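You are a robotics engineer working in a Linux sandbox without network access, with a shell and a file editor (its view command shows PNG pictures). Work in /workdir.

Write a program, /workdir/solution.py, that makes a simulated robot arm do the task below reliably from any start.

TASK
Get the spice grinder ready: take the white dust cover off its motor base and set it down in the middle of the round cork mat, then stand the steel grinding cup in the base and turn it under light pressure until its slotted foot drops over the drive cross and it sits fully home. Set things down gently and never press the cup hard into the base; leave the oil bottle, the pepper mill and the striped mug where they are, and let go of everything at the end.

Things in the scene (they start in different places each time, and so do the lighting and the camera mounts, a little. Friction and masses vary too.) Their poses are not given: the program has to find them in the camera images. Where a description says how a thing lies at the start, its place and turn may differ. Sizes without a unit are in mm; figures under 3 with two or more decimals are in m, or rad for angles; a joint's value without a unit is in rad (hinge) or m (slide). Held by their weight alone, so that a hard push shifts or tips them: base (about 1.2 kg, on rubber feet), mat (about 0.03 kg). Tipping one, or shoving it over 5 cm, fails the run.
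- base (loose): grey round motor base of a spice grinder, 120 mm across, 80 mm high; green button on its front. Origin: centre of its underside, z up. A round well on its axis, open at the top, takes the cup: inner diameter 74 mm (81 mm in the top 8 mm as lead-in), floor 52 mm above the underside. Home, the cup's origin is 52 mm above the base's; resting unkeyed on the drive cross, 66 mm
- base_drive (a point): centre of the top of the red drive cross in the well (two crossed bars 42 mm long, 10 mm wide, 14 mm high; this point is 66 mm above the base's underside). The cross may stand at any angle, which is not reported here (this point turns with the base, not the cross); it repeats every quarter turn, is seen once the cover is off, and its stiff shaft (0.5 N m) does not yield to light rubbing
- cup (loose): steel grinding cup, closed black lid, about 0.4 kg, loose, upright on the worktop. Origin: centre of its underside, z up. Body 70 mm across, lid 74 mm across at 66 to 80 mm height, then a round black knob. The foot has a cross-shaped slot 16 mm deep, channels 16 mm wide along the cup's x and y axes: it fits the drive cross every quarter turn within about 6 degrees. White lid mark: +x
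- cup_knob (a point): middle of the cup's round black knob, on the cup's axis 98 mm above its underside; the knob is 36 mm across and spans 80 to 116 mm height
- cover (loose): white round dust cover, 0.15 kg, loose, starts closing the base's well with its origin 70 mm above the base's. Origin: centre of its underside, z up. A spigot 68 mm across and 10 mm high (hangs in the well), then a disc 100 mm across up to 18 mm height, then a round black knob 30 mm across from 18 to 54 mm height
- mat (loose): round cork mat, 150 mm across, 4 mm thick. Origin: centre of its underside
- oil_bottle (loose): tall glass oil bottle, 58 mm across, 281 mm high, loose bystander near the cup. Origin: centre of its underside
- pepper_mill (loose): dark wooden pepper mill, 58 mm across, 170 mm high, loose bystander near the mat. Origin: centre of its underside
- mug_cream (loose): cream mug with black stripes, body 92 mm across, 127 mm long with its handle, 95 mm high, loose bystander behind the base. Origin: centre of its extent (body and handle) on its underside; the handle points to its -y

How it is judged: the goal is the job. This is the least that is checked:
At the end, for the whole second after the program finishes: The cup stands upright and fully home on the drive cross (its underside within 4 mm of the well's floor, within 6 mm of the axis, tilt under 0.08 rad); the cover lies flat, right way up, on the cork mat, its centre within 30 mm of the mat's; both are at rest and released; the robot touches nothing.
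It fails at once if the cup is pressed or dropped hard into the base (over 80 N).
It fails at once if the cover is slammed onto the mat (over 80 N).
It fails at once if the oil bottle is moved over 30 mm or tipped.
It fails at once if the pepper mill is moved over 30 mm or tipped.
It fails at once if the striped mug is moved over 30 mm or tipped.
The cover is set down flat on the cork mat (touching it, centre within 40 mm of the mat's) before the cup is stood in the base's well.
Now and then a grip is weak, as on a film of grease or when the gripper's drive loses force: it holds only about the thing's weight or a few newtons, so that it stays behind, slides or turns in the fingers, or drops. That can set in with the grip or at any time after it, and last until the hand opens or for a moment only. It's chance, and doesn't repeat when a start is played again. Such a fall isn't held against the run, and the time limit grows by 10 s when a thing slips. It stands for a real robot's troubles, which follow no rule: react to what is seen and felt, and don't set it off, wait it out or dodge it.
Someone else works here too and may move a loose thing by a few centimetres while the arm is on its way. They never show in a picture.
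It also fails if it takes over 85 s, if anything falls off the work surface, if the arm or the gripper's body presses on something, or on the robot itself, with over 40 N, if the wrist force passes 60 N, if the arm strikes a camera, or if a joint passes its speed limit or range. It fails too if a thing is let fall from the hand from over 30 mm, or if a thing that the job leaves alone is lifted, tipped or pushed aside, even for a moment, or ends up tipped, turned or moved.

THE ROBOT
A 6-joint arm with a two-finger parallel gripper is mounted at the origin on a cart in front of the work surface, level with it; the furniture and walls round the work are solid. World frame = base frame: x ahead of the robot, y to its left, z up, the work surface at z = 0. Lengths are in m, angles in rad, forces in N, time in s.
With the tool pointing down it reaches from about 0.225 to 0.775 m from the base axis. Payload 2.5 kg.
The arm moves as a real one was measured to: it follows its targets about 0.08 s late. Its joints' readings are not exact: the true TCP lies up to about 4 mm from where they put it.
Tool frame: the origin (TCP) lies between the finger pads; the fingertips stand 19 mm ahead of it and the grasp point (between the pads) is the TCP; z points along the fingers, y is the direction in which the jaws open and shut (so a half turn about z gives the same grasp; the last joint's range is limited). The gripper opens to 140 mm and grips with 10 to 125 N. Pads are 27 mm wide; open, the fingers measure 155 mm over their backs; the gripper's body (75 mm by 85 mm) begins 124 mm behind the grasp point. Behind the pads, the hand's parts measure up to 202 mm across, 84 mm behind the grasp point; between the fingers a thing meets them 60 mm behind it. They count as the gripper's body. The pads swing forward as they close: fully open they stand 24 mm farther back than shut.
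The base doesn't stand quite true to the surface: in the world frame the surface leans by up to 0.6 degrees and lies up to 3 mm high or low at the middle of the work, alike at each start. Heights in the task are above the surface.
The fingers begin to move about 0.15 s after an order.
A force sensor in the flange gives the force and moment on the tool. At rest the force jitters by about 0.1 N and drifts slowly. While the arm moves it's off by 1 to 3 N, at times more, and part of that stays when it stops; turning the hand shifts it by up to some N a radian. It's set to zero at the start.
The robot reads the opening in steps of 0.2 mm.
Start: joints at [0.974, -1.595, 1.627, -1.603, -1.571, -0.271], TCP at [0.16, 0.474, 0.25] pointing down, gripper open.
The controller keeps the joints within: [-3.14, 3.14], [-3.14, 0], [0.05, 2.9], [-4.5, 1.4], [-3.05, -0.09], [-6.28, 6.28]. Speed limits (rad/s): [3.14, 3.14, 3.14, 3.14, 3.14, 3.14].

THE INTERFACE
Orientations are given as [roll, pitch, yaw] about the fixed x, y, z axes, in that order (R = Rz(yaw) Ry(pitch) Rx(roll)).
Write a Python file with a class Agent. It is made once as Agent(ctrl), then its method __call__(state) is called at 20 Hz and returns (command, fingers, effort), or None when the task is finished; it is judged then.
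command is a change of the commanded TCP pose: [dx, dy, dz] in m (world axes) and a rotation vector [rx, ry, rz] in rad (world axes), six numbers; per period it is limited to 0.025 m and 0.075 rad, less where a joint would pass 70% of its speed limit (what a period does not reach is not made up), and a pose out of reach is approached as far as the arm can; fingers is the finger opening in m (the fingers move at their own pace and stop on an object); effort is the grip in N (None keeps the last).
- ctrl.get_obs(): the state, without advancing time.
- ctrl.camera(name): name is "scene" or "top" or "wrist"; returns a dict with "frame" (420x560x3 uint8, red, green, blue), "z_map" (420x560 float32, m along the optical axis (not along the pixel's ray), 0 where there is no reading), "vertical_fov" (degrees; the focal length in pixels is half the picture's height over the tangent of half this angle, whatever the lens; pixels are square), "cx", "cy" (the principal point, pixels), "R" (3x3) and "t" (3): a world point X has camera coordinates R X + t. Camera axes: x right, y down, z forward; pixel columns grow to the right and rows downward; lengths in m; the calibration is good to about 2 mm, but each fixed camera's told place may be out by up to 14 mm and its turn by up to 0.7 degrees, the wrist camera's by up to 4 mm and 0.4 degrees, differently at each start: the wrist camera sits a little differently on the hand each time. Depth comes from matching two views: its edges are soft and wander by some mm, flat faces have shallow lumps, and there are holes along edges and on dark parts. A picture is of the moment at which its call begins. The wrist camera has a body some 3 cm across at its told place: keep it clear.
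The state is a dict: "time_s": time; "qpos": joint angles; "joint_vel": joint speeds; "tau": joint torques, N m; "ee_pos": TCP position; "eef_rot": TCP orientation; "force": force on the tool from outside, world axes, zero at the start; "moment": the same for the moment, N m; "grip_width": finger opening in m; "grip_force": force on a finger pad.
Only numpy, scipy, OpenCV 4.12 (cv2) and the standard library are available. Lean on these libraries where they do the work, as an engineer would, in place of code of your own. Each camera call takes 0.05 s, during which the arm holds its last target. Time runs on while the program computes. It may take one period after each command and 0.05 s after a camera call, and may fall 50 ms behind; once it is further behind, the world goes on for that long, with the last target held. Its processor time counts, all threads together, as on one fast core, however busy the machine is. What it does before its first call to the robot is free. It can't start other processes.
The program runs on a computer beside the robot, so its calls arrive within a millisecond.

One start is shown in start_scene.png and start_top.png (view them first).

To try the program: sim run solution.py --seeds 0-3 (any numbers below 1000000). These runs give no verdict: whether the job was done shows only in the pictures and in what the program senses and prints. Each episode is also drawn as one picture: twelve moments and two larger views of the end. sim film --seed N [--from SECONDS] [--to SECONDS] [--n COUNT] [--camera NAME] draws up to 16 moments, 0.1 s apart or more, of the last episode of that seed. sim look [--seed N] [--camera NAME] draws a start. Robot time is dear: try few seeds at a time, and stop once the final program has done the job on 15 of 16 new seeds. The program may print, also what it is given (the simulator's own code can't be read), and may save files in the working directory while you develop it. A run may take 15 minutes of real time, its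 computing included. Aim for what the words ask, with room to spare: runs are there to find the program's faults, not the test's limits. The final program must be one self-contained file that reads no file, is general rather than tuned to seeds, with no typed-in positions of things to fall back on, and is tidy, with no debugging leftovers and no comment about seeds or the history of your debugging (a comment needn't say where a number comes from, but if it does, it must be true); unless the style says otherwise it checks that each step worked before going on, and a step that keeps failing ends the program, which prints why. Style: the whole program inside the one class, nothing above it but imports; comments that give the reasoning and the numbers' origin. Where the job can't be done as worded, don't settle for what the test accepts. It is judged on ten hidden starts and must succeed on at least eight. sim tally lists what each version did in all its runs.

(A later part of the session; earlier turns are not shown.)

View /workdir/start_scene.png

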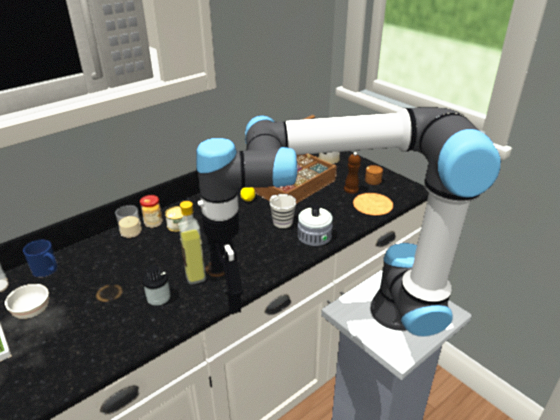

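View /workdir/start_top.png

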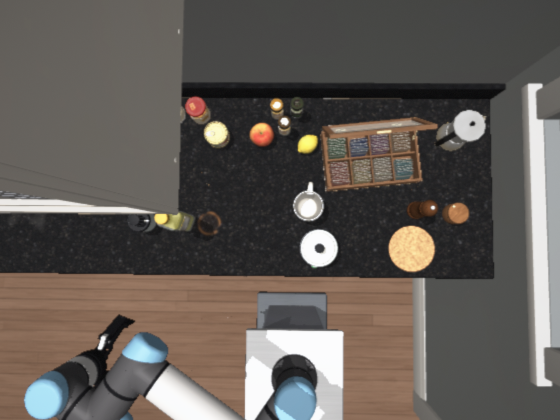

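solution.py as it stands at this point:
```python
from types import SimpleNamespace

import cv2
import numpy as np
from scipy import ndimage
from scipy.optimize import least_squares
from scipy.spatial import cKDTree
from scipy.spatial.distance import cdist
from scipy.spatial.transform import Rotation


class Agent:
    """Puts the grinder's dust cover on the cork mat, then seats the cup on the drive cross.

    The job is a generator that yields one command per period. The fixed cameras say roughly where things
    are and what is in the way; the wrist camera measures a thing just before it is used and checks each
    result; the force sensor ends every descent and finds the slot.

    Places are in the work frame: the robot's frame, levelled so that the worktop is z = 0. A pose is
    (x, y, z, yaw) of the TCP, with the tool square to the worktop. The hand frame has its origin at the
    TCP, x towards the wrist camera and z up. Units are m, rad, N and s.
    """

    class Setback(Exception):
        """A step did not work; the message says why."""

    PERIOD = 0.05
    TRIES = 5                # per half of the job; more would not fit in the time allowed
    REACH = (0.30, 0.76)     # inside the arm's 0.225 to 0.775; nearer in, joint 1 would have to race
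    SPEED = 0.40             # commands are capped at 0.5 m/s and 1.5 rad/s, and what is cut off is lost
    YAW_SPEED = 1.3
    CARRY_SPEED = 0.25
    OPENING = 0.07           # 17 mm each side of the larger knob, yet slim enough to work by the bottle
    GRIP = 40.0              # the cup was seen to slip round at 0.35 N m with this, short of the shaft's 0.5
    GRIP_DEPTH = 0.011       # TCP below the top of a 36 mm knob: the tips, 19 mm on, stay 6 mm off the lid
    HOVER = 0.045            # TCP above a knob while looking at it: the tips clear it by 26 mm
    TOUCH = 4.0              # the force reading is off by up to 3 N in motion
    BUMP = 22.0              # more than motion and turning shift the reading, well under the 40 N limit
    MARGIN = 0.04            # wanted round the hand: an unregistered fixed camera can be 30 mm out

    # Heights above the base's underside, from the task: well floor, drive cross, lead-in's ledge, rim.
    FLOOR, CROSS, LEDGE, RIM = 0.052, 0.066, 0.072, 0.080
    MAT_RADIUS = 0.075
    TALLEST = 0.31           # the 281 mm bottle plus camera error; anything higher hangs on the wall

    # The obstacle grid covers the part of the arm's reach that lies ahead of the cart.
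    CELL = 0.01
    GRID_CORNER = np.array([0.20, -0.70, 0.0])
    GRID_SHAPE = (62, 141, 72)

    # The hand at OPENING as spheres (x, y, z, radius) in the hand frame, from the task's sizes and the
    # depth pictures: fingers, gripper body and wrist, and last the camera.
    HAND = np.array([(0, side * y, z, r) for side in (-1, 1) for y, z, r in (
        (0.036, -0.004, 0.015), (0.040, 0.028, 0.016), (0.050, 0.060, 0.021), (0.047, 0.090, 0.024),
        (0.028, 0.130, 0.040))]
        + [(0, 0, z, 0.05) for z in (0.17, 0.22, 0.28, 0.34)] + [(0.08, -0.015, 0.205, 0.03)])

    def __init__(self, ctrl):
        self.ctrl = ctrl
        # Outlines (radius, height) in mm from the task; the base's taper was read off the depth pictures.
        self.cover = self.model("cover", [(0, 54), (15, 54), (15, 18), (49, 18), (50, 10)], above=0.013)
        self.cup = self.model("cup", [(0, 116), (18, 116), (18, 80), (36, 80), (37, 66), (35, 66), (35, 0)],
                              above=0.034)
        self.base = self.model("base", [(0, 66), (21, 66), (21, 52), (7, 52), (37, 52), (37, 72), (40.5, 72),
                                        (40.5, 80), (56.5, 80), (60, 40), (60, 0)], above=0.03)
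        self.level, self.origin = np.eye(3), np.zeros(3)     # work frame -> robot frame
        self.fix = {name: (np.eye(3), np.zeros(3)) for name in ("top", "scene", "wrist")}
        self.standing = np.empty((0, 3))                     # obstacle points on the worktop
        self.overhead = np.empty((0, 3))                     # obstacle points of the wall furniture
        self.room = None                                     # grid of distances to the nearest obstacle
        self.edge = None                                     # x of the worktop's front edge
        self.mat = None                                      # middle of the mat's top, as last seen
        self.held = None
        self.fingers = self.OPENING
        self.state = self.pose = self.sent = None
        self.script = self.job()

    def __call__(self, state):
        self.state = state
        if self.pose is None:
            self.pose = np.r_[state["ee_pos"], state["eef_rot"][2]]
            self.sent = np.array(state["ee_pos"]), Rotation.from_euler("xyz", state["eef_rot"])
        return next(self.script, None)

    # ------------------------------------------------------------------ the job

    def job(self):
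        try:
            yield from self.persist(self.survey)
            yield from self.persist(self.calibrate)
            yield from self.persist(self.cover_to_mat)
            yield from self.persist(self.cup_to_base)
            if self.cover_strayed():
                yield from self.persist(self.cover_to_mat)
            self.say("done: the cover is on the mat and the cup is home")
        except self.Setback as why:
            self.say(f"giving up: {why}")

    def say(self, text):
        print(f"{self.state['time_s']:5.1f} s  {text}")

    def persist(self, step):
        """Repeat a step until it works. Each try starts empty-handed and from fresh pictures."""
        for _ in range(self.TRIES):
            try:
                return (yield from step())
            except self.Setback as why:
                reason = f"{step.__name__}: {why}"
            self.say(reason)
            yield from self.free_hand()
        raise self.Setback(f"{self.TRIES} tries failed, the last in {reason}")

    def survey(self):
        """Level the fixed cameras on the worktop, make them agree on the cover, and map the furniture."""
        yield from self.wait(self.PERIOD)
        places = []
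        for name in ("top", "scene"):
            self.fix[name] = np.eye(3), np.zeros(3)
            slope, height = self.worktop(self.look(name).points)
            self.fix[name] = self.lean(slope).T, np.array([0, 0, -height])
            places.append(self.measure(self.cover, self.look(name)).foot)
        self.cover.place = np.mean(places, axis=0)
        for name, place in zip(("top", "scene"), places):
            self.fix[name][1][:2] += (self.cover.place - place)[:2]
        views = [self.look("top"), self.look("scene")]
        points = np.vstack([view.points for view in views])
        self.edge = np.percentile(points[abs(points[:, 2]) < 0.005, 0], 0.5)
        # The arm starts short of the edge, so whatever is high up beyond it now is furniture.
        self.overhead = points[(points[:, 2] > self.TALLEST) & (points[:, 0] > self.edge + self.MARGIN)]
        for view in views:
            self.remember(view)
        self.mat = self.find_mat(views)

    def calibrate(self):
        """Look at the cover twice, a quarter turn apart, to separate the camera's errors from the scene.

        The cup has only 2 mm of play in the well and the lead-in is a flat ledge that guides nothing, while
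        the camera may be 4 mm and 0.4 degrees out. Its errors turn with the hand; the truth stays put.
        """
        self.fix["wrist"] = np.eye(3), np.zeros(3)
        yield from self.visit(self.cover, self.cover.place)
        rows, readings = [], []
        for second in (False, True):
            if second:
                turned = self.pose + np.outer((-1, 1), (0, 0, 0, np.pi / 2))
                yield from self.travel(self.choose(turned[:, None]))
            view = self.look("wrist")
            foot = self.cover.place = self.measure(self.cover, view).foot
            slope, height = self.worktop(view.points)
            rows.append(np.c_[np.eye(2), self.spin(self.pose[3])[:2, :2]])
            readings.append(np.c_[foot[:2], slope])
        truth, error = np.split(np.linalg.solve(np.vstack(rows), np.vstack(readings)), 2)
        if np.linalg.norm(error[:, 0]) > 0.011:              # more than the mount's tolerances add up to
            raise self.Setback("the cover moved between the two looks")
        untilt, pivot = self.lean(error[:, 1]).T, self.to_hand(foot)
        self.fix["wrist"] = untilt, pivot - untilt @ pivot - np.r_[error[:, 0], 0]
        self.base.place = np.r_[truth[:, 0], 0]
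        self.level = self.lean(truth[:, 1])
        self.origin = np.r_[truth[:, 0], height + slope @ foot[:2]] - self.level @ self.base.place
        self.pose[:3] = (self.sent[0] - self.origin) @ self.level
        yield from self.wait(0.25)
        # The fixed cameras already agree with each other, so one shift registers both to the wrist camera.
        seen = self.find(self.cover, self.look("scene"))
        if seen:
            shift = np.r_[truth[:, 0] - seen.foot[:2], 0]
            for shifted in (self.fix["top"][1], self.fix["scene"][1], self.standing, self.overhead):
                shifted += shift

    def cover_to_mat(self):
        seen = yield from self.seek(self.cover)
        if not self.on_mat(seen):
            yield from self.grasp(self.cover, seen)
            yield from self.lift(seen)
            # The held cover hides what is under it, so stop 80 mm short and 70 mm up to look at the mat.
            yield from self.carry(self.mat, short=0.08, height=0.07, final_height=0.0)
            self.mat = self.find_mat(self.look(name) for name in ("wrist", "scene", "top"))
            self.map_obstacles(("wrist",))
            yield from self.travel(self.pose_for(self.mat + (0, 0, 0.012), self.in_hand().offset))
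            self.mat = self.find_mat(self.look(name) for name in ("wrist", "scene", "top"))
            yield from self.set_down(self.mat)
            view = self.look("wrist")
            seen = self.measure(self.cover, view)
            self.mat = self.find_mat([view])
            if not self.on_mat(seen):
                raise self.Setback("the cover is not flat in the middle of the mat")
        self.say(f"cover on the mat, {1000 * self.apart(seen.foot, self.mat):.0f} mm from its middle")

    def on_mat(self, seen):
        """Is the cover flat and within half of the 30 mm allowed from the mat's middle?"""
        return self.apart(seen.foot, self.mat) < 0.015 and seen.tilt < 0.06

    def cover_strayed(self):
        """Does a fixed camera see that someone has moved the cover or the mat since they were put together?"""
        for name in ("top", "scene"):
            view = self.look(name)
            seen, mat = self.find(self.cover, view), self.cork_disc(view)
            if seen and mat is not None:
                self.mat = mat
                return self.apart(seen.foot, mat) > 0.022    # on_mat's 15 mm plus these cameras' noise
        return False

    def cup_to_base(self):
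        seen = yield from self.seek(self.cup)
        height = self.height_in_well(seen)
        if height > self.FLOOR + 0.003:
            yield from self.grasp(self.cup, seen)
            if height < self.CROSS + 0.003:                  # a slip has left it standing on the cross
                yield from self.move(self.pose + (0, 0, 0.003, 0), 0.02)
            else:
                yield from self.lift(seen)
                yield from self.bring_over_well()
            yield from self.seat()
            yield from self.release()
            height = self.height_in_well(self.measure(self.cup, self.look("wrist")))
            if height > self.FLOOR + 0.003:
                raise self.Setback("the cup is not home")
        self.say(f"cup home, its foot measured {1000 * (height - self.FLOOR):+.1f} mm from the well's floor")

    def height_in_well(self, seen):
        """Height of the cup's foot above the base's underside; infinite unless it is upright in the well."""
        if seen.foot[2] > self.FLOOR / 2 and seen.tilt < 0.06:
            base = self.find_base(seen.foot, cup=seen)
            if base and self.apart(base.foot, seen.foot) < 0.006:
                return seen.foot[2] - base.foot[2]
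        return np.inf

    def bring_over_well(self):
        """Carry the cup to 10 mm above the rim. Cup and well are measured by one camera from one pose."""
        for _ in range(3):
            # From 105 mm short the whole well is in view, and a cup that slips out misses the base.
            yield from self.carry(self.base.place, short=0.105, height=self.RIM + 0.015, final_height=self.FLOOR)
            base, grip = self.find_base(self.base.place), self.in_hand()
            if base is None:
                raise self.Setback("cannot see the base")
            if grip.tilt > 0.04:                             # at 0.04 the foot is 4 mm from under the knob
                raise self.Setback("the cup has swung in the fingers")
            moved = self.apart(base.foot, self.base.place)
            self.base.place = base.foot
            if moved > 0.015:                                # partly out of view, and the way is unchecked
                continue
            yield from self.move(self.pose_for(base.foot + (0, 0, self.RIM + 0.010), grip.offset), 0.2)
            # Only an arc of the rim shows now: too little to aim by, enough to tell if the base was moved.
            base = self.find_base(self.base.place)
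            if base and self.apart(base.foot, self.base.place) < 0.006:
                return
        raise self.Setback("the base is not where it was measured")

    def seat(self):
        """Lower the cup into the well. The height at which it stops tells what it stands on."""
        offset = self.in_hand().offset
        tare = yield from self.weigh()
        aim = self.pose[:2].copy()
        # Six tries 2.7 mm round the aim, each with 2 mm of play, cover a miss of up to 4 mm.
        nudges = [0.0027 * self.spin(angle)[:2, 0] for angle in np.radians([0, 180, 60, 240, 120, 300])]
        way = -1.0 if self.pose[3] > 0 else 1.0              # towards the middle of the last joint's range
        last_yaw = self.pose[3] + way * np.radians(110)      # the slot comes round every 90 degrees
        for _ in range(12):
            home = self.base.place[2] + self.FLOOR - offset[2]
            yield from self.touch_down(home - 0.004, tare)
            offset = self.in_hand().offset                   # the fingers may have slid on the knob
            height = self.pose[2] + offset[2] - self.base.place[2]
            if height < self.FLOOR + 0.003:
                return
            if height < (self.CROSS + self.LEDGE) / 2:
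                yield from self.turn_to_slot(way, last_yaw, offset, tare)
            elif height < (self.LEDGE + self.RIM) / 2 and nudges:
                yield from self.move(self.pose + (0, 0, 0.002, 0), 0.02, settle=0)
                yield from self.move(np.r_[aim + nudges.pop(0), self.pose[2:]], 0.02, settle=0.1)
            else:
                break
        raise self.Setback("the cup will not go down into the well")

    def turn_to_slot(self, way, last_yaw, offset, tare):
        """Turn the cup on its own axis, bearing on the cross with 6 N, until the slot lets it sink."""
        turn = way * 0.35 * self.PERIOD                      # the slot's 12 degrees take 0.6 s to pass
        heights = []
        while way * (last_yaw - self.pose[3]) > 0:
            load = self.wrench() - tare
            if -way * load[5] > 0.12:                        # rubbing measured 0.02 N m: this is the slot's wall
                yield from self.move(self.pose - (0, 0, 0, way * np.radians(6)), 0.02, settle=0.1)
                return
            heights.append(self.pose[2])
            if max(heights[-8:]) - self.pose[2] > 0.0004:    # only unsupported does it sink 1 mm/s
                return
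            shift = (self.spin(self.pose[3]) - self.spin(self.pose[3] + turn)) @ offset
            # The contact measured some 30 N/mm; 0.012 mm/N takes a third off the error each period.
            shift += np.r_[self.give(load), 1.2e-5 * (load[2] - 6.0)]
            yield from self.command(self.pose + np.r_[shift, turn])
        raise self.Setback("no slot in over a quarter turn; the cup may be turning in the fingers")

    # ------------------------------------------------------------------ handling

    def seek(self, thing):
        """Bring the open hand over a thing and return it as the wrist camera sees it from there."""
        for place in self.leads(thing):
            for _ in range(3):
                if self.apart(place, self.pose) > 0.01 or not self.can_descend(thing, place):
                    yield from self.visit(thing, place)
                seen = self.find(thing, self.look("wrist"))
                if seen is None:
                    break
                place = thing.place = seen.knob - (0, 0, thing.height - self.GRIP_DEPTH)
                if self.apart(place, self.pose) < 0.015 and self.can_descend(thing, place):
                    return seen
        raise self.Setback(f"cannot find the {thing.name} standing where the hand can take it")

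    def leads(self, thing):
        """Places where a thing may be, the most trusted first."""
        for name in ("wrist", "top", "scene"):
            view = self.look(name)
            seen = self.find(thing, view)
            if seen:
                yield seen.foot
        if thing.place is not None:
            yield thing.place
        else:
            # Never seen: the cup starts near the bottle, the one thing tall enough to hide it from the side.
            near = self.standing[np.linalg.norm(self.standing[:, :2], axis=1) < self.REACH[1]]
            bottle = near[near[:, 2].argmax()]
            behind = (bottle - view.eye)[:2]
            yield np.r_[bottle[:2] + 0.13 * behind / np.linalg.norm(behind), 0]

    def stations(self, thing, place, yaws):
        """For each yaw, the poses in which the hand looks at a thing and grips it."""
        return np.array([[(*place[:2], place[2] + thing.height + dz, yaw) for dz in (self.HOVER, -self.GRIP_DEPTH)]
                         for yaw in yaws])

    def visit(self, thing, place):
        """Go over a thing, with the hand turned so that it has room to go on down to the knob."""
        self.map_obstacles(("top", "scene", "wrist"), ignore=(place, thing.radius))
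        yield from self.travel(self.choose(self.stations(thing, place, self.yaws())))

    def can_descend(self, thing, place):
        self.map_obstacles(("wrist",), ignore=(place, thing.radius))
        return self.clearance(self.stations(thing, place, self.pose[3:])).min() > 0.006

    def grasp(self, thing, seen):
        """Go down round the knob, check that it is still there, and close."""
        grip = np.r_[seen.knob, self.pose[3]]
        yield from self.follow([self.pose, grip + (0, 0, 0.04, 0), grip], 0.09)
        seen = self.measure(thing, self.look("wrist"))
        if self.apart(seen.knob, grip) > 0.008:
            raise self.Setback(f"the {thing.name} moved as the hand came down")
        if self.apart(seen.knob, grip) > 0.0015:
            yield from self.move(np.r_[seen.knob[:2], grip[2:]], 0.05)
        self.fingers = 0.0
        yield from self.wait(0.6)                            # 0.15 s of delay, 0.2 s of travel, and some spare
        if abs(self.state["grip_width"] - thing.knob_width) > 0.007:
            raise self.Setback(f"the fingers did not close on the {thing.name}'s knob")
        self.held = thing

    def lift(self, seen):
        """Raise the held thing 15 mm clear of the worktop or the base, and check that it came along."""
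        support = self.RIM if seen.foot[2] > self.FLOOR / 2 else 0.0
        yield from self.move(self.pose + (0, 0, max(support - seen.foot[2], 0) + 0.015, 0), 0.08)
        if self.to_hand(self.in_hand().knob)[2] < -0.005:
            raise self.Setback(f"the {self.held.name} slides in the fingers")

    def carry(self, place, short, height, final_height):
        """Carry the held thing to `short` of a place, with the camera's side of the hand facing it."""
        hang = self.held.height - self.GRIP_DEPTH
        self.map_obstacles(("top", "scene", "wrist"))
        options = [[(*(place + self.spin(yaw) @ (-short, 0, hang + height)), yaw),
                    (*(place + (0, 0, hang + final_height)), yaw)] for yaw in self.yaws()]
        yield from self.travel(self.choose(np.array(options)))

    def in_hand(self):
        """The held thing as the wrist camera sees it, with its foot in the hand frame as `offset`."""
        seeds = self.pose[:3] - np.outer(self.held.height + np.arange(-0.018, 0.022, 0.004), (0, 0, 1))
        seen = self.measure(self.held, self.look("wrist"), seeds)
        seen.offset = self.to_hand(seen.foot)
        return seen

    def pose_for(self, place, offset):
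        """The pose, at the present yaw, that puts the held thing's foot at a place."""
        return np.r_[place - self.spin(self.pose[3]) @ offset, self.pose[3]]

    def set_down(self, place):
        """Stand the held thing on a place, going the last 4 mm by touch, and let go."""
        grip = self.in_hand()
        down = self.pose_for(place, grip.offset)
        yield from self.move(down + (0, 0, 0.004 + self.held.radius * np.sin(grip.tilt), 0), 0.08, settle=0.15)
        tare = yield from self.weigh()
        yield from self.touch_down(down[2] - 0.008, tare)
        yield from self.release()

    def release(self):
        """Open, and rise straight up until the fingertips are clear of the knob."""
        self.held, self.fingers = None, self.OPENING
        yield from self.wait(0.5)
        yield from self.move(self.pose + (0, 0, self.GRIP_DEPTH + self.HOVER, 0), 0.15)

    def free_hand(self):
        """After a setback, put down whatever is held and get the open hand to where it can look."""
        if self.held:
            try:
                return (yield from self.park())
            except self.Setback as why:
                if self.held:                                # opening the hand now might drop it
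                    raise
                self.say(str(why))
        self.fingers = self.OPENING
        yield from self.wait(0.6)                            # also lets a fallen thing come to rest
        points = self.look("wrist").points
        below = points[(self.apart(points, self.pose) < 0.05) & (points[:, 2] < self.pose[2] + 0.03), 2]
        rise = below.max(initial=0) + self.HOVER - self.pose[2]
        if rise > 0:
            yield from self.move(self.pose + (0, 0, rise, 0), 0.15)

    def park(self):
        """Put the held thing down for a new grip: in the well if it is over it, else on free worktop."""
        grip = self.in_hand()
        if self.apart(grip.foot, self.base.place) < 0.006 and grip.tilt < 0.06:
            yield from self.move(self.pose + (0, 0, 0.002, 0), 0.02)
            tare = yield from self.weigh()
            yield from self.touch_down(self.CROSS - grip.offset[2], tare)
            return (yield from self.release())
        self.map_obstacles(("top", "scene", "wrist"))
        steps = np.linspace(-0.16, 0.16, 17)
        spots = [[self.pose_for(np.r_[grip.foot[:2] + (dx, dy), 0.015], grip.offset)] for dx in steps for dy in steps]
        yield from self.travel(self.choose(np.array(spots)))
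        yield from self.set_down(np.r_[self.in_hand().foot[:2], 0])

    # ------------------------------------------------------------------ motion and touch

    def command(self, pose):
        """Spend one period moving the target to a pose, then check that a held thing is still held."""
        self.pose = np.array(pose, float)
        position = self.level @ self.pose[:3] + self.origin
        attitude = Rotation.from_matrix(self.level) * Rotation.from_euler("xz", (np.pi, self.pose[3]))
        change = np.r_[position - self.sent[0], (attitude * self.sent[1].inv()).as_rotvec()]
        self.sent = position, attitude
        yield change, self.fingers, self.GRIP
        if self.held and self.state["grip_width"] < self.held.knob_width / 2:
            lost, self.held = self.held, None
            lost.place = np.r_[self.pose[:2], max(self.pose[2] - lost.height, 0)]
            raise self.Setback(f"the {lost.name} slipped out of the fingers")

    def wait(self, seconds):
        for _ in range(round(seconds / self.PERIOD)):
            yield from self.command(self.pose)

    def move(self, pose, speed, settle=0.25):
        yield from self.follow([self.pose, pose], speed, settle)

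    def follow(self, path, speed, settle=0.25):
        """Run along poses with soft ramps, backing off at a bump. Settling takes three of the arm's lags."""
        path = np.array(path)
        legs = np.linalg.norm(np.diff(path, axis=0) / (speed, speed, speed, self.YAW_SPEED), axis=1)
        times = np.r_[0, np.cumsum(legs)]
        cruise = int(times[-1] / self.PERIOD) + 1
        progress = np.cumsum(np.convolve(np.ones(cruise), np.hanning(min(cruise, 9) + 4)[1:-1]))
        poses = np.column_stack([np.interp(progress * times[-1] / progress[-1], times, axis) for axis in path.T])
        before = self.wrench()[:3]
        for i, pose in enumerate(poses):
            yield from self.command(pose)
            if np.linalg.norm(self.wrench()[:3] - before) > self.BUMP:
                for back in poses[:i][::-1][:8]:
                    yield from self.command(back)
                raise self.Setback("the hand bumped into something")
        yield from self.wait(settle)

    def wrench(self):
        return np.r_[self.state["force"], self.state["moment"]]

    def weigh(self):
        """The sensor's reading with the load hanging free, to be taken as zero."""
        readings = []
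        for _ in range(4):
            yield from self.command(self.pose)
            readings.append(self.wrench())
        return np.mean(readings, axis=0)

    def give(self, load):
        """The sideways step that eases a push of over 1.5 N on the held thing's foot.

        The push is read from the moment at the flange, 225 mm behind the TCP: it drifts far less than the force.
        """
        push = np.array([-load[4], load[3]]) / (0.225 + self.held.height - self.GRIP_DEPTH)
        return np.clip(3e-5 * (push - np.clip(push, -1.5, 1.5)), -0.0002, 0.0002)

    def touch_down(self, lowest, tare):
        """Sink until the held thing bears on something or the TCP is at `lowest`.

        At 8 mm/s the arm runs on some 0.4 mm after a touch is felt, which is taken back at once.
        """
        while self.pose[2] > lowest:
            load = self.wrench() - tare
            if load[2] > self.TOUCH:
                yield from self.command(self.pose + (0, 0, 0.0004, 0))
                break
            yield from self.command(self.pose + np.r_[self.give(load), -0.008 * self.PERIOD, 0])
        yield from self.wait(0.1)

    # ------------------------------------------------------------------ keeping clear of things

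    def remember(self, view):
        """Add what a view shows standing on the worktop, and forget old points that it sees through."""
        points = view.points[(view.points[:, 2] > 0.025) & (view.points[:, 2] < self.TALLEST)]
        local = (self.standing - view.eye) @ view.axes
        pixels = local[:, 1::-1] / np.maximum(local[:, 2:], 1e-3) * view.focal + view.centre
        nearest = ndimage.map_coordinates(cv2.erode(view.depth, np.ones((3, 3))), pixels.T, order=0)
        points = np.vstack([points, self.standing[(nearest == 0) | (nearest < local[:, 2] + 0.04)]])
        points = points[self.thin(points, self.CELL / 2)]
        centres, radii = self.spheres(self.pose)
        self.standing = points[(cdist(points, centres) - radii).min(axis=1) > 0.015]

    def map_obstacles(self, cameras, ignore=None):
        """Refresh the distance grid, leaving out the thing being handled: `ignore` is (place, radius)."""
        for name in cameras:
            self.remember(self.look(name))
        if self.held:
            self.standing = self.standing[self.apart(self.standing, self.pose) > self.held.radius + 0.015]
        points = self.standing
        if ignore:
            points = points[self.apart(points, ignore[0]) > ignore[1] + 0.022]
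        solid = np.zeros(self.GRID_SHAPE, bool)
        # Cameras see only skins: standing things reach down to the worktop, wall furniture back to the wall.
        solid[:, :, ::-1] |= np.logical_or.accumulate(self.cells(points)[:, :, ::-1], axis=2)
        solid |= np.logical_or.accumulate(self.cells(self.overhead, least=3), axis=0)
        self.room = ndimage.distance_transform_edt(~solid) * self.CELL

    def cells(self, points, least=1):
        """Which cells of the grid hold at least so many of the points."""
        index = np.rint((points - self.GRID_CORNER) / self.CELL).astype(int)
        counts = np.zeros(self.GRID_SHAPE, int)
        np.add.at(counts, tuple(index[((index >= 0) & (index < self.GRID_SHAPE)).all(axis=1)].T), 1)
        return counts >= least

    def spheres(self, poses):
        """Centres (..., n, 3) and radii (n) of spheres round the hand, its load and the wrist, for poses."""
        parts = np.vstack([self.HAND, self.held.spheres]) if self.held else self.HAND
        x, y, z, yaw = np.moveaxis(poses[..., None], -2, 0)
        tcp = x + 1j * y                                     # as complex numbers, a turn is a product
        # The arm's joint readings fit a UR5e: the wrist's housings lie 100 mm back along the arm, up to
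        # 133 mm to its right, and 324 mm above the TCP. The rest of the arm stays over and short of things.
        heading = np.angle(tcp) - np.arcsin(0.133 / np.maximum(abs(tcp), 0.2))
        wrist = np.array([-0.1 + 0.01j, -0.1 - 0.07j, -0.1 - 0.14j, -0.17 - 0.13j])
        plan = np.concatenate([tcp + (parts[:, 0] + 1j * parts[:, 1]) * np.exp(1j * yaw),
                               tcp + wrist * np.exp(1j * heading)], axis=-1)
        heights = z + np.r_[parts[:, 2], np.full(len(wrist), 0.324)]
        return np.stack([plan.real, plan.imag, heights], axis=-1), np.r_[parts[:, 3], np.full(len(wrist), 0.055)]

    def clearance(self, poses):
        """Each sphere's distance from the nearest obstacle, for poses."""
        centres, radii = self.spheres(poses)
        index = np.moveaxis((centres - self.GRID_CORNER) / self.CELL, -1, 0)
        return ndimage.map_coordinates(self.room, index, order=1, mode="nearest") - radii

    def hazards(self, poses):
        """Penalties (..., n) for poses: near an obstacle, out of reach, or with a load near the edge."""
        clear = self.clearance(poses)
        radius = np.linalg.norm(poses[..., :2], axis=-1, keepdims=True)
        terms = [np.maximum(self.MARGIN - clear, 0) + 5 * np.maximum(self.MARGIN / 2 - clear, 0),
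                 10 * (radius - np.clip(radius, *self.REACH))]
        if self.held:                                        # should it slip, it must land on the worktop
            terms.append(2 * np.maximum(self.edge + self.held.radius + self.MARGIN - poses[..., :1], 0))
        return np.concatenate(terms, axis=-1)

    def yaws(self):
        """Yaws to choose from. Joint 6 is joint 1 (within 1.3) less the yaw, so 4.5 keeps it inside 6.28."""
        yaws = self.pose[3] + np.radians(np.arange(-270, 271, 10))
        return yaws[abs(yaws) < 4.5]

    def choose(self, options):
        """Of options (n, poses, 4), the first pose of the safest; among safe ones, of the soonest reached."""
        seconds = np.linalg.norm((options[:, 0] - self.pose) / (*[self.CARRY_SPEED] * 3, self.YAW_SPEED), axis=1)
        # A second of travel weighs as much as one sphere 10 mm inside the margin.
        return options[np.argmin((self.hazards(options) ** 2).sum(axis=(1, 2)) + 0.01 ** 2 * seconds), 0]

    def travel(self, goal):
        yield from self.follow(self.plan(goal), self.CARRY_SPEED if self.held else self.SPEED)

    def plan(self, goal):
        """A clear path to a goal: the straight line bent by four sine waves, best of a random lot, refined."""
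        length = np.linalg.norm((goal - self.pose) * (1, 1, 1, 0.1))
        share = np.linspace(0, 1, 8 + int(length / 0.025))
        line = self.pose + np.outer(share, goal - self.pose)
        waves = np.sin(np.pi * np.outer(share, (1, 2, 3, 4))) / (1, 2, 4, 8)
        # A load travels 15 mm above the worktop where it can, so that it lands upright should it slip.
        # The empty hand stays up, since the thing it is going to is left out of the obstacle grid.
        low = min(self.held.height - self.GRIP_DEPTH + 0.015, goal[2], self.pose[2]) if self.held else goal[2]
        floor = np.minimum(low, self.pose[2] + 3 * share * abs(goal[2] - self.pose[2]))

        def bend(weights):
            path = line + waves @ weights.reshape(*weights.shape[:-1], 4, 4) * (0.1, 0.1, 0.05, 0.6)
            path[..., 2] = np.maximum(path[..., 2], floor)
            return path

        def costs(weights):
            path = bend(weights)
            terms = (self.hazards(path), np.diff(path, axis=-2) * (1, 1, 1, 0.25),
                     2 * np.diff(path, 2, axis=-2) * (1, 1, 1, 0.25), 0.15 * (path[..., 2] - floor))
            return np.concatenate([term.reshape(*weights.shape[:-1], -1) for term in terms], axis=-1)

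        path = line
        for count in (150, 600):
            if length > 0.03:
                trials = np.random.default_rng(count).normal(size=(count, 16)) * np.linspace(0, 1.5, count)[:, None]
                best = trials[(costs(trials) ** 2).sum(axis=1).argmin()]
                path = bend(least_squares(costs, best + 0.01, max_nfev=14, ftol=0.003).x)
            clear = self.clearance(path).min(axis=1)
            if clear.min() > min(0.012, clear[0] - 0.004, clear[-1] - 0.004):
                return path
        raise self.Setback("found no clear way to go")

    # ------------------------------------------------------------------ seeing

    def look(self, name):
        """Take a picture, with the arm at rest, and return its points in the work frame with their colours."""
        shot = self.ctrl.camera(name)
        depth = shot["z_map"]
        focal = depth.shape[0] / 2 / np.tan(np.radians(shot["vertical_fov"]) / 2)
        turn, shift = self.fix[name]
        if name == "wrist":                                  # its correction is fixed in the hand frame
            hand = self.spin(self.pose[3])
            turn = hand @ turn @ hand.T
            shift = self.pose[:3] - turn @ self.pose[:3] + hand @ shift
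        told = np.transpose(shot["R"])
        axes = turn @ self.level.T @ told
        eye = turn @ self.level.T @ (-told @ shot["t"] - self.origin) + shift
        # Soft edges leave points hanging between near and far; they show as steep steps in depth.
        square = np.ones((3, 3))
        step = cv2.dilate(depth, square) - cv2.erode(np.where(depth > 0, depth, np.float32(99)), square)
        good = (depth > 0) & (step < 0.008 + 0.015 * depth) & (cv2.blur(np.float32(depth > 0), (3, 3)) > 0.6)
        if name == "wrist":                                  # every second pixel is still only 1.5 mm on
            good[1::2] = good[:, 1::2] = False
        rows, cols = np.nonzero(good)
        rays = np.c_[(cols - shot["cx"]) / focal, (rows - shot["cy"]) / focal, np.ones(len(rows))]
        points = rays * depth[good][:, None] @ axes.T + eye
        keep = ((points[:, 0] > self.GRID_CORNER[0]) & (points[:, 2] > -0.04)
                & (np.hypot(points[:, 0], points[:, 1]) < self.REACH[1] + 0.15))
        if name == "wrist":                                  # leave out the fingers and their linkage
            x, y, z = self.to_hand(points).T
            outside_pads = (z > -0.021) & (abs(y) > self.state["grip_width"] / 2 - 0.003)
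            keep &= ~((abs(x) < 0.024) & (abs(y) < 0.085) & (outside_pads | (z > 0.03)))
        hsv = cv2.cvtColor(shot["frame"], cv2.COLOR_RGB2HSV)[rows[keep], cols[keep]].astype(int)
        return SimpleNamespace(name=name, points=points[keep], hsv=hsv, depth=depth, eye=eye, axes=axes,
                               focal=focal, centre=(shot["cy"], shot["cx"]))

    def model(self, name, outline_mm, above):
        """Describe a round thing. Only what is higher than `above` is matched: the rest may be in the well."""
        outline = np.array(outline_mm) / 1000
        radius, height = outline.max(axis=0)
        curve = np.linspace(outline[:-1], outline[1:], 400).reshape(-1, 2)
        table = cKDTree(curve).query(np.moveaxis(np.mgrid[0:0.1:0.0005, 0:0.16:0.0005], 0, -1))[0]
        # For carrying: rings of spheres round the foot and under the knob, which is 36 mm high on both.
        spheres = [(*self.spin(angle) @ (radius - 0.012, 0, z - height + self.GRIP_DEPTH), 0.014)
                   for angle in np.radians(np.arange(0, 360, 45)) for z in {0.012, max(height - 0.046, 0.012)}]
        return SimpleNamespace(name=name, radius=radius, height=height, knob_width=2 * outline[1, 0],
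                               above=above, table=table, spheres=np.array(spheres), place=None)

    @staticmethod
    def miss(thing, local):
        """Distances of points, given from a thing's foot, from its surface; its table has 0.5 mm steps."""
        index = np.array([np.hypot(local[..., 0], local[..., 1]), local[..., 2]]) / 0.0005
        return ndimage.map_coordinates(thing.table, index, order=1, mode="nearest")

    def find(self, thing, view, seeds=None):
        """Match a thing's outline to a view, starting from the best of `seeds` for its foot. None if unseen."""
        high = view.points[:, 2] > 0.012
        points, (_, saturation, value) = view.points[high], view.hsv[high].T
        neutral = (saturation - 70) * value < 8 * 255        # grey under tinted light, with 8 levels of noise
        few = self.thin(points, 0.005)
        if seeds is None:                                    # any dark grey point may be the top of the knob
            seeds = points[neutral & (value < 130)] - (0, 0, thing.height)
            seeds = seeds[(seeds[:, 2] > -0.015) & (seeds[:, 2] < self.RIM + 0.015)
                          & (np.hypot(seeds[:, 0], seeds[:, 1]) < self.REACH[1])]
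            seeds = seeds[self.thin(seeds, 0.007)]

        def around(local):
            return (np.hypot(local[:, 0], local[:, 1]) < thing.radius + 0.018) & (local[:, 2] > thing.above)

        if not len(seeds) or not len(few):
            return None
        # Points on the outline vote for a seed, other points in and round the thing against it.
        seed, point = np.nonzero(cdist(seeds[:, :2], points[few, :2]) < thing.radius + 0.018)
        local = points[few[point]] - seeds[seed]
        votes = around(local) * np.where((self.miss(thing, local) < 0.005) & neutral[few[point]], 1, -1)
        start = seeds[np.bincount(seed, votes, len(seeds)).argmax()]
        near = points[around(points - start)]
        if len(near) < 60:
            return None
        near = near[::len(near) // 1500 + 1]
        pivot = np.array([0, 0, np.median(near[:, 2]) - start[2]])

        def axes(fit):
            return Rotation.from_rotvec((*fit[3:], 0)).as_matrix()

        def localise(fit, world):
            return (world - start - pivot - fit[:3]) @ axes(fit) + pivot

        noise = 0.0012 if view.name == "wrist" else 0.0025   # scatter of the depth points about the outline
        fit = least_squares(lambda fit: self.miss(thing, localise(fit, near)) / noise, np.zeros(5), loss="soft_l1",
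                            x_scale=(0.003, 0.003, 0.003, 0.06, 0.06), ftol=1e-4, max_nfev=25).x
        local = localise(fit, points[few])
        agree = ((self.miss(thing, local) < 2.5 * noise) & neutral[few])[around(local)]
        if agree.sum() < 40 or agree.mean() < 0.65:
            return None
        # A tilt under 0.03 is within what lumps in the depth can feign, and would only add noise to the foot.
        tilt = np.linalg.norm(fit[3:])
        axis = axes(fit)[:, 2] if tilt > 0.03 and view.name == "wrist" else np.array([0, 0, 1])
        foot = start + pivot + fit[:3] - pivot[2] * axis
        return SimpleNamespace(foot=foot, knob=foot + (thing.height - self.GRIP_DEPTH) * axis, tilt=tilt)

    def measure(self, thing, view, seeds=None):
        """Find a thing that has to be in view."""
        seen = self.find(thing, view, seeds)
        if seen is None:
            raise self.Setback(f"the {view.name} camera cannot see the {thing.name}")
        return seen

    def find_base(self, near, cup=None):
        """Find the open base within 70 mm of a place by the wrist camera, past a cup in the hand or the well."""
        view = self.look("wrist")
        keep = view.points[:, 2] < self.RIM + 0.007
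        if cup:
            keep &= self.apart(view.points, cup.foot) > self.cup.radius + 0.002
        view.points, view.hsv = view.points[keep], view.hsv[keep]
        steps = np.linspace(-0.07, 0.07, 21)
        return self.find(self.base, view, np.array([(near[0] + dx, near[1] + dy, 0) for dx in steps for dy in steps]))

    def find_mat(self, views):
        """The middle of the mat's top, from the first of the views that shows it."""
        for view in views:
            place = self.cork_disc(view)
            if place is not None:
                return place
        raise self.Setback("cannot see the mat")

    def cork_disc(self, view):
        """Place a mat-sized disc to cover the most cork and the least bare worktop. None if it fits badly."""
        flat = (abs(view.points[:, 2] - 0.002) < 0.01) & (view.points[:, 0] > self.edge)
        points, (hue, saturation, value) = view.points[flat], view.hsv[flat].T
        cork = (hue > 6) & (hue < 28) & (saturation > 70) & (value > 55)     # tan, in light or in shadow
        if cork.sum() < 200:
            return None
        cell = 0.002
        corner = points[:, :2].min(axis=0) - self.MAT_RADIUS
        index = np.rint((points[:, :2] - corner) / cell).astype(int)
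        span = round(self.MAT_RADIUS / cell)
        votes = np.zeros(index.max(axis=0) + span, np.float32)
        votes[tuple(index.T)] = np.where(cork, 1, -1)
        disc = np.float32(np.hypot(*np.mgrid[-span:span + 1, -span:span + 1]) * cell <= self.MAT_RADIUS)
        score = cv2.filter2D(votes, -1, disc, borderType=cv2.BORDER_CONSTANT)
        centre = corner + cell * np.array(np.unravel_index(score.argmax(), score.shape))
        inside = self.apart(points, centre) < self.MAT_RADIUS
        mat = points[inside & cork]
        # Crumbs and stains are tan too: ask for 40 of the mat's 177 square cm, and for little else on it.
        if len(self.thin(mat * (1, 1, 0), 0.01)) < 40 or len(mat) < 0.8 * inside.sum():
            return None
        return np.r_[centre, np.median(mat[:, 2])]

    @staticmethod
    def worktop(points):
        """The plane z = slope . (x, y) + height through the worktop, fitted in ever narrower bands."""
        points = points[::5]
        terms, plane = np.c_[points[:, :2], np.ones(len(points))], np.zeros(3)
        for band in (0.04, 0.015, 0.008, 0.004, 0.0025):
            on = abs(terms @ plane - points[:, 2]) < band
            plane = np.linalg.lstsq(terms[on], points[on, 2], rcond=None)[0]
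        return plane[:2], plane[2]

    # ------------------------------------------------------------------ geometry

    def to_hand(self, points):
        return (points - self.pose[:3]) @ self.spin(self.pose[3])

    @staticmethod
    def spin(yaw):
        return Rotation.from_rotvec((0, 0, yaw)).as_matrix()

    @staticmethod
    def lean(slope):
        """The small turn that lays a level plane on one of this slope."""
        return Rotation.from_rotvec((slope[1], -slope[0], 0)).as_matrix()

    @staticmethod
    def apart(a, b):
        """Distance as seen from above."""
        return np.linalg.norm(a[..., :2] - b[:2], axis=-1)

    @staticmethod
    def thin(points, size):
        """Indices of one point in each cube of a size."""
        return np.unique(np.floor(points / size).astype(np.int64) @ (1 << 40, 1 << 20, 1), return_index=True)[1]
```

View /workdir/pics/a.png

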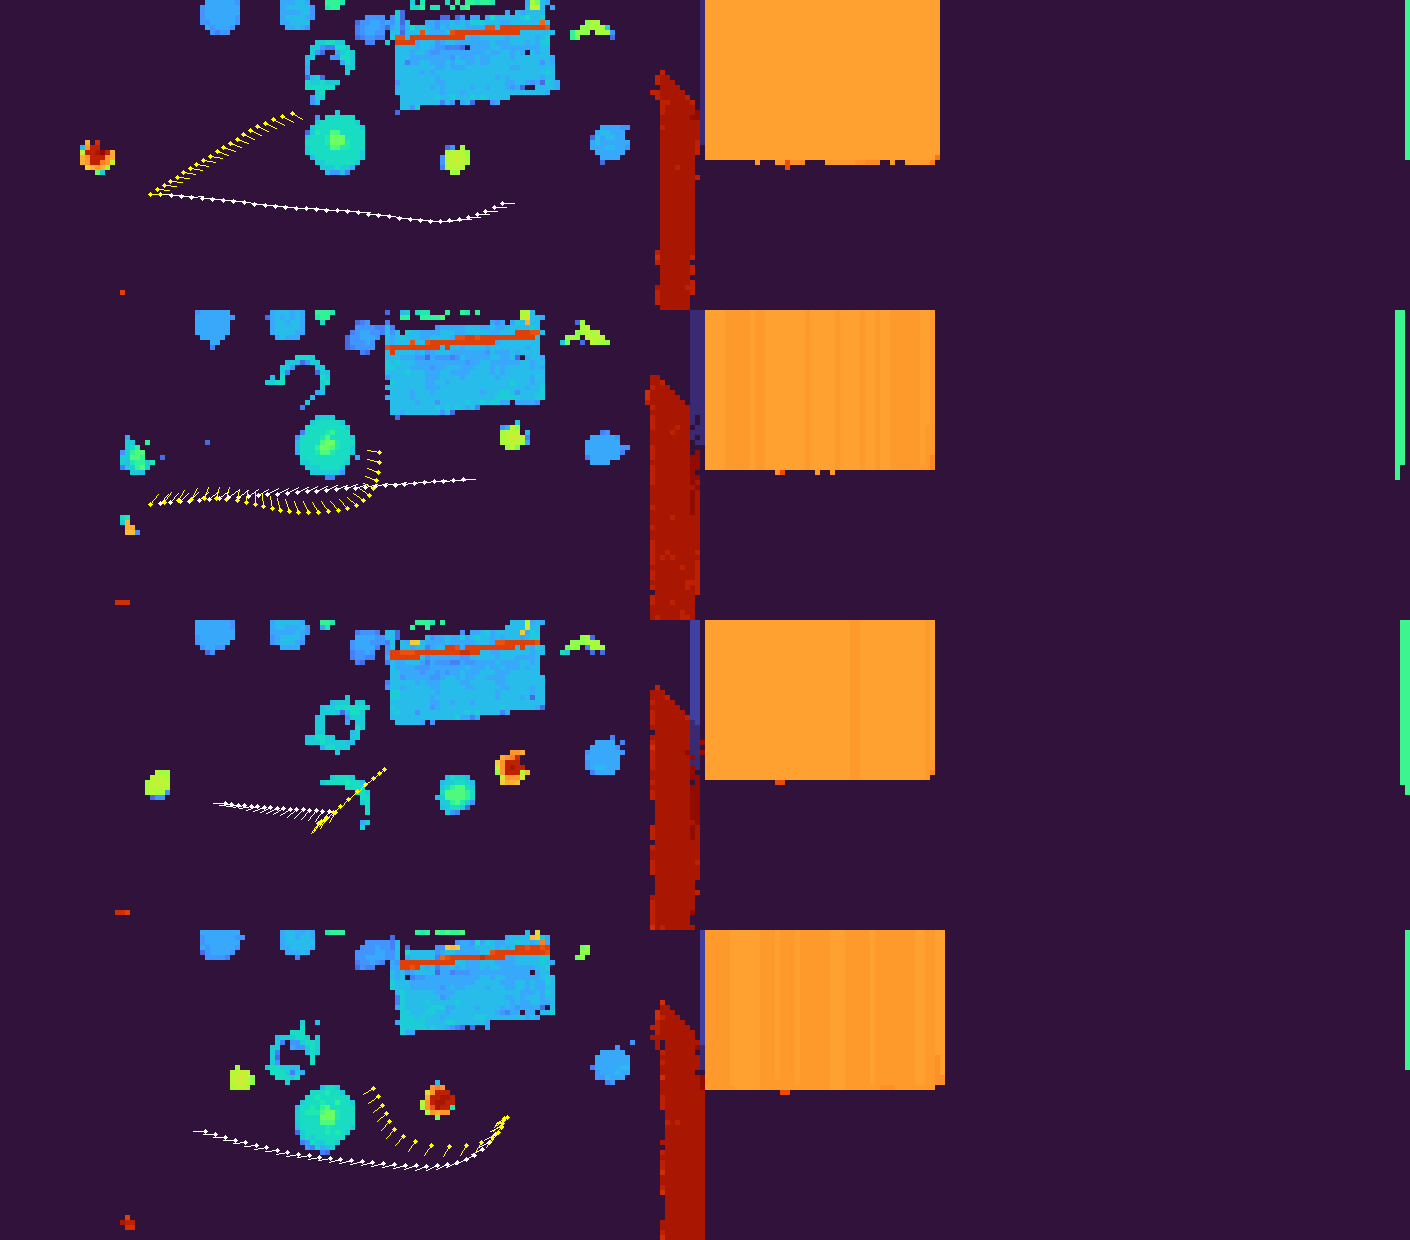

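```bash
cd /workdir; cat > ed.py <<'E'
def rep(*pairs):
    s=open('solution.py').read()
    for a,b in zip(pairs[::2],pairs[1::2]):
        assert s.count(a)==1,(s.count(a),a)
        s=s.replace(a,b)
    open('solution.py','w').write(s)
E
python3 - <<'E'
from ed import rep
rep('''        self.map_obstacles(("top", "scene", "wrist"))
        options = [[(*(place + self.spin(yaw) @ (-short, 0, hang + height)), yaw),
                    (*(place + (0, 0, hang + final_height)), yaw)] for yaw in self.yaws()]
        yield from self.travel(self.choose(np.array(options)))
''','''        # There must be room at the stop, on the worktop under it in case of a slip, and at the place itself.
        offsets = ((-short, 0, hang + height), (-short, 0, hang), (0, 0, hang + final_height))
        self.map_obstacles(("top", "scene", "wrist"), ignore=(place, self.base.radius))
        stop = self.choose(np.array([[(*(place + self.spin(yaw) @ offset), yaw) for offset in offsets]
                                     for yaw in self.yaws()]))
        self.map_obstacles(())
        yield from self.travel(stop)
''',
'''        points = view.points[(view.points[:, 2] > 0.025) & (view.points[:, 2] < self.TALLEST)]
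''','''        x, _, z = view.points.T
        points = view.points[(x > self.edge) & (z > 0.025) & (z < self.TALLEST)]
        points = points[self.thin(points, self.CELL / 2)]
        points = points[cKDTree(points).query(points, k=[6])[0][:, 0] < 0.012]     # lone specks are noise
''',
"neutral[few[point]], 1, -1)","neutral[few[point]], 1, -3)",
"self.miss(thing, local) < 0.005)","self.miss(thing, local) < 0.007)",
"other points in and round the thing against it.","other points in and round the thing thrice against it.",
"agree.mean() < 0.65","agree.mean() < 0.75")
E
OPENBLAS_NUM_THREADS=1 python3 t2.py | grep -v ceil
cat > dbg_tail.py <<'E'

import pickle as _pk, os as _os, time as _t
_A=Agent
np.set_printoptions(suppress=True,precision=4,linewidth=200)
class _C:
    def __init__(s,c,a): s.c=c; s.a=a; s.last={}
    def camera(s,n):
        s.last[n]=s.c.camera(n); return s.last[n]
    def get_obs(s): return s.c.get_obs()
class Agent(_A):
    def __init__(s,ctrl):
        super().__init__(_C(ctrl,s)); s.tag=_os.urandom(3).hex(); s.f=open(f'data/{s.tag}.txt','w',buffering=1); s.log=[]; s.n=0; print('TAG',s.tag)
    def dbg(s,*a): print(f"{s.state['time_s']:5.2f}",*a,file=s.f)
    def say(s,t):
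        super().say(t); s.dbg('SAY',t); s.n+=1
        _pk.dump((s.ctrl.last,{k:getattr(s,k) for k in('state','pose','level','origin','fix','edge','standing','overhead','mat')}),open(f'data/{s.tag}_{s.n}.pkl','wb'))
        np.save(f'data/{s.tag}.npy',np.array(s.log))
    def __call__(s,st):
        r=super().__call__(st)
        s.log.append(np.r_[st['time_s'],s.pose,st['force'],st['moment'],st['grip_width'],st['grip_force'],st['ee_pos']-s.sent[0]])
        return r
    def plan(s,g):
        p=super().plan(g); s.dbg('plan',s.pose,g,'clear',s.clearance(p).min().round(3),'zmax',p[:,2].max().round(3)); return p
    def in_hand(s):
        r=super().in_hand(); s.dbg('inhand',r.offset,round(r.tilt,3),'foot',r.foot); return r
    def calibrate(s):
        yield from super().calibrate(); s.dbg('cal',s.fix['wrist'][1],s.fix['wrist'][0][2],s.level[2],s.origin,s.fix['top'][1],s.fix['scene'][1])
    def turn_to_slot(s,*a):
        y=s.pose[3]; yield from super().turn_to_slot(*a); s.dbg('turned',np.degrees(s.pose[3]-y).round(1),s.pose)
    def touch_down(s,*a):
        yield from super().touch_down(*a); s.dbg('touch',s.pose,(s.wrench()-a[1]).round(2))
E
cat > mk.py <<'E'
import sys
s=open('solution.py').read().replace("        if agree.sum() < ","        self.dbg('    fit',thing.name,view.name,len(seeds),(start+fit[:3]).round(4),fit[3:].round(3),agree.sum(),agree.mean().round(2))\n        if agree.sum() < ")
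open(sys.argv[1] if len(sys.argv)>1 else 'dev.py','w').write(s+open('dbg_tail.py').read()+''.join(open(f).read() for f in sys.argv[2:]))
E
python3 mk.py; sim run dev.py --seeds 1-2 | tee out.txt; for t in $(grep TAG out.txt | awk '{print $2}'); do echo == $t; cat data/$t.txt; done
```

```text
    fit cover top 960 [0.5464 0.0323 0.0695] [ 0.005 -0.01 ] 459 0.99
    fit cover scene 553 [0.5242 0.0274 0.0689] [0.016 0.038] 273 0.96
0 survey 0.86924411 [0.5353 0.0298 0.0692] [ 0.4071 -0.3005  0.004 ] 0.3233167798938229
    fit cup top 526 [0.431  0.4049 0.0004] [0.003 0.012] 196 0.98
top [0.431  0.4049 0.0004] [ 0.4071 -0.3005  0.004 ] 0.027 0.128
    fit cup scene 70 [0.4272 0.4038 0.0014] [-0.008 -0.013] 340 1.0
scene [0.4272 0.4038 0.0014] [ 0.4083 -0.303   0.0028] 0.016 0.021
wrist None None 0.01 0.0
map 0.12744780700000002
plan 0.030160201000000164 [ 0.4272  0.4038  0.1624 -1.57  ] 0.03411429666795153 0.05159366406148005 [0.1    0.1214 0.1428 0.1624 0.1624 0.1624 0.1624 0.1624 0.1624]
seed 1: stopped at 10.82 s: the force at the wrist passed 60 N (10.82 s, 1.13 s of it while the program computed)
  peaks (forces smoothed over 0.04 s; joint_speed as a share of its limit): {'wrist_N': 60.17, 'joint_speed': 0.4}
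  printed:
    TAG 786de3
seed 2: ran (62.58 s, 3.08 s of it while the program computed)
  peaks (forces smoothed over 0.04 s; joint_speed as a share of its limit): {'wrist_N': 30.32, 'joint_speed': 0.7}
  printed:
    TAG 478a31
     18.6 s  cover on the mat, 1 mm from its middle
     23.4 s  cup_to_base: cannot find the cup standing where the hand can take it
     30.4 s  cup_to_base: cannot find the cup standing where the hand can take it
     39.0 s  cup_to_base: the hand bumped into something
     48.2 s  cup_to_base: cannot find the cup standing where the hand can take it
     59.3 s  cup_to_base: the cup moved as the hand came down
     61.3 s  giving up: 5 tries failed, the last in cup_to_base: the cup moved as the hand came down
seed 1 drawn, picture: /workdir/pics/film_7_1.png
seed 2 drawn, picture: /workdir/pics/film_7_2.png
2 run
== 786de3
 0.05     fit cover top 1333 [0.5424 0.0536 0.0704] [0.003 0.021] 430 0.98
 0.05     fit cover scene 418 [0.5529 0.0462 0.0673] [-0.022 -0.005] 280 0.96
 0.05 plan [0.16   0.4737 0.2502 1.245 ] [0.5476 0.0499 0.1678 1.245 ] clear 0.08 zmax 0.25
 3.21     fit cover wrist 519 [0.5425 0.0316 0.0684] [-0.015  0.011] 447 0.98
 3.21 plan [0.5476 0.0499 0.1678 1.245 ] [ 0.5476  0.0499  0.1678 -0.3258] clear 0.095 zmax 0.168
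 5.26     fit cover wrist 257 [0.5434 0.037  0.0684] [-0.009  0.014] 460 0.99
 5.56     fit cover scene 1325 [0.6424 0.1338 0.0386] [-1.053 -1.16 ] 167 0.33
 5.56 cal [ 0.0028 -0.0022 -0.    ] [ 0.0031 -0.0009  1.    ] [-0.0103 -0.0108  0.9999] [0.     0.     0.0038] [ 0.0053 -0.0037 -0.001 ] [-0.0053  0.0037  0.0099]
 5.56     fit cover wrist 287 [0.5447 0.0332 0.0706] [ 0.001 -0.   ] 452 1.0
 5.56 plan [ 0.5459  0.0481  0.1702 -0.3258] [ 0.5447  0.0332  0.1696 -0.3258] clear 0.076 zmax 0.17
 6.76     fit cover wrist 328 [0.5446 0.033  0.0705] [ 0. -0.] 445 1.0
 8.26     fit cover wrist 319 [0.5447 0.0335 0.0707] [-0.     0.002] 474 1.0
 9.91     fit cover wrist 10 [0.5445 0.0334 0.0948] [0.002 0.002] 320 1.0
 9.91 inhand [-0.0002  0.0003 -0.0432] 0.003 foot [0.5445 0.0334 0.0948]
 9.91 plan [ 0.5446  0.033   0.138  -0.3258] [ 0.4221 -0.1611  0.1165 -0.8494] clear 0.023 zmax 0.138
== 478a31
 0.05     fit cover top 1132 [0.455  0.0079 0.0712] [ 0.05  -0.006] 472 0.99
 0.05     fit cover scene 399 [0.4407 0.027  0.0701] [0.019 0.003] 279 0.99
 0.05 plan [0.16   0.4737 0.2502 1.245 ] [0.4479 0.0175 0.1697 1.245 ] clear 0.09 zmax 0.25
 3.21     fit cover wrist 383 [ 0.4424 -0.0018  0.0687] [-0.014  0.009] 426 1.0
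 3.21 plan [0.4479 0.0175 0.1697 1.245 ] [ 0.4479  0.0175  0.1697 -0.3258] clear 0.09 zmax 0.17
 5.26     fit cover wrist 295 [0.4383 0.0019 0.0688] [-0.013  0.013] 417 1.0
 5.56     fit cover scene 459 [ 0.4647 -0.2157  0.0622] [-0.058 -0.001] 125 0.95
 5.56 cal [0.0033 0.001  0.0001] [0.0037 0.0045 1.    ] [-0.0114 -0.0074  0.9999] [0.    0.    0.004] [-0.0296  0.2273 -0.011 ] [-0.0153  0.2082  0.0151]
 5.56     fit cover wrist 312 [0.4411 0.0019 0.0699] [-0.005 -0.002] 388 0.99
 5.56 plan [ 0.4459  0.0162  0.1709 -0.3258] [ 0.4411  0.0019  0.1689 -0.3258] clear 0.039 zmax 0.171
 6.34     fit cover wrist 371 [0.4412 0.0016 0.0698] [-0.002 -0.001] 395 0.99
 7.84     fit cover wrist 354 [0.4411 0.002  0.0697] [-0.004 -0.   ] 389 0.98
 9.49     fit cover wrist 10 [0.4405 0.0017 0.0945] [-0.004 -0.   ] 310 0.99
 9.49 inhand [-0.0006 -0.0001 -0.0435] 0.004 foot [0.4405 0.0017 0.0945]
 9.49 plan [ 0.4412  0.0016  0.138  -0.3258] [ 0.4184  0.3312  0.1162 -1.1985] clear -0.014 zmax 0.192
13.07     fit cover wrist 10 [0.4179 0.3315 0.0725] [-0.001  0.   ] 473 1.0
13.07 inhand [-0.0005 -0.0004 -0.0436] 0.001 foot [0.4179 0.3315 0.0725]
13.07 plan [ 0.4184  0.3312  0.1162 -1.1985] [ 0.4447  0.2414  0.061  -1.1985] clear -0.031 zmax 0.127
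15.43     fit cover wrist 10 [0.4438 0.2415 0.0174] [-0.002 -0.   ] 473 0.99
15.43 inhand [-0.0004 -0.0008 -0.0436] 0.002 foot [0.4438 0.2415 0.0174]
17.02 touch [ 0.4433  0.2422  0.0475 -1.1985] [-1.46 -0.91  4.98 -0.05  0.43 -0.01]
18.62     fit cover wrist 38 [0.4428 0.242  0.0043] [-0.004 -0.004] 400 1.0
18.62 SAY cover on the mat, 1 mm from its middle
18.62     fit cup top 889 [ 0.4454  0.0074 -0.0001] [0.031 0.067] 192 0.98
18.62 plan [ 0.4433  0.2422  0.1035 -1.1985] [ 0.4454  0.0074  0.1609 -1.7221] clear 0.014 zmax 0.161
20.82     fit cup scene 269 [0.4465 0.003  0.0002] [-0.071 -0.03 ] 225 0.93
20.82 plan [ 0.4454  0.0074  0.1609 -1.7221] [ 0.5105  0.4199  0.161  -1.373 ] clear 0.03 zmax 0.168
23.40 SAY cup_to_base: cannot find the cup standing where the hand can take it
24.05     fit cup top 953 [0.4453 0.0073 0.0002] [-0.013 -0.01 ] 203 0.99
24.05 plan [ 0.5105  0.4199  0.161  -1.373 ] [ 0.4453  0.0073  0.1612 -1.7221] clear 0.036 zmax 0.161
26.73     fit cup scene 278 [ 0.4458  0.0026 -0.0014] [-0.03  -0.027] 220 0.94
26.73 plan [ 0.4453  0.0073  0.1612 -1.7221] [ 0.478  -0.588   0.161  -1.7221] clear 0.033 zmax 0.172
30.35 SAY cup_to_base: cannot find the cup standing where the hand can take it
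31.00     fit cup top 399 [ 0.4434  0.0078 -0.0002] [ 0.002 -0.045] 195 0.96
31.00 plan [ 0.478  -0.588   0.161  -1.7221] [ 0.4434  0.0078  0.1608 -1.8966] clear 0.01 zmax 0.228
34.62     fit cup scene 243 [ 0.4434  0.001  -0.0014] [ 0.01 -0.03] 183 0.94
34.62 plan [ 0.4434  0.0078  0.1608 -1.8966] [ 0.478  -0.588   0.161   0.8959] clear 0.022 zmax 0.267
38.99 SAY cup_to_base: the hand bumped into something
39.59     fit cup wrist 230 [ 0.2337 -0.6771  0.0647] [-0.254  0.137] 108 0.31
39.59     fit cup top 607 [0.4445 0.0059 0.    ] [0.011 0.055] 193 0.98
39.59 plan [ 0.3483 -0.5488  0.2658  0.9128] [0.4445 0.0059 0.161  1.2619] clear 0.032 zmax 0.266
42.77     fit cup scene 249 [ 0.4477  0.0026 -0.0025] [-0.059 -0.025] 209 0.95
42.77 plan [0.4445 0.0059 0.161  1.2619] [ 0.6719 -0.5757  0.161  -1.007 ] clear 0.016 zmax 0.32
48.16 SAY cup_to_base: cannot find the cup standing where the hand can take it
50.11     fit cup top 376 [0.4439 0.0043 0.0002] [ 0.01  -0.007] 217 0.99
50.11 plan [ 0.6719 -0.5757  0.2359 -1.007 ] [ 0.4439  0.0043  0.1612 -1.7052] clear 0.009 zmax 0.406
54.73     fit cup wrist 65 [0.4726 0.02   0.1364] [-0.049 -0.004] 57 0.9
54.73 plan [ 0.4439  0.0043  0.1612 -1.7052] [ 0.4726  0.0205  0.2974 -1.7052] clear 0.015 zmax 0.297
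56.02     fit cup scene 126 [ 0.4426  0.004  -0.0011] [ 0.025 -0.022] 218 0.93
56.02 plan [ 0.4726  0.0205  0.2974 -1.7052] [ 0.4426  0.004   0.1599 -1.8797] clear 0.048 zmax 0.297
57.38     fit cup wrist 69 [0.4511 0.0093 0.0709] [ 0.065 -0.064] 65 0.9
59.33     fit cup wrist 55 [0.4602 0.015  0.0856] [-0.022 -0.041] 65 0.77
59.33 SAY cup_to_base: the cup moved as the hand came down
61.27 SAY giving up: 5 tries failed, the last in cup_to_base: the cup moved as the hand came down
Traceback (most recent call last):
  File "/workdir/t2.py", line 27, in <module>
    list(a.carry(a.cover.place*[1,1,0],.105,.095,.052))
    ~~~~^^^^^^^^^^^^^^^^^^^^^^^^^^^^^^^^^^^^^^^^^^^^^^^
  File "<string>", line 364, in carry
TypeError: <lambda>() got an unexpected keyword argument 'ignore'
```

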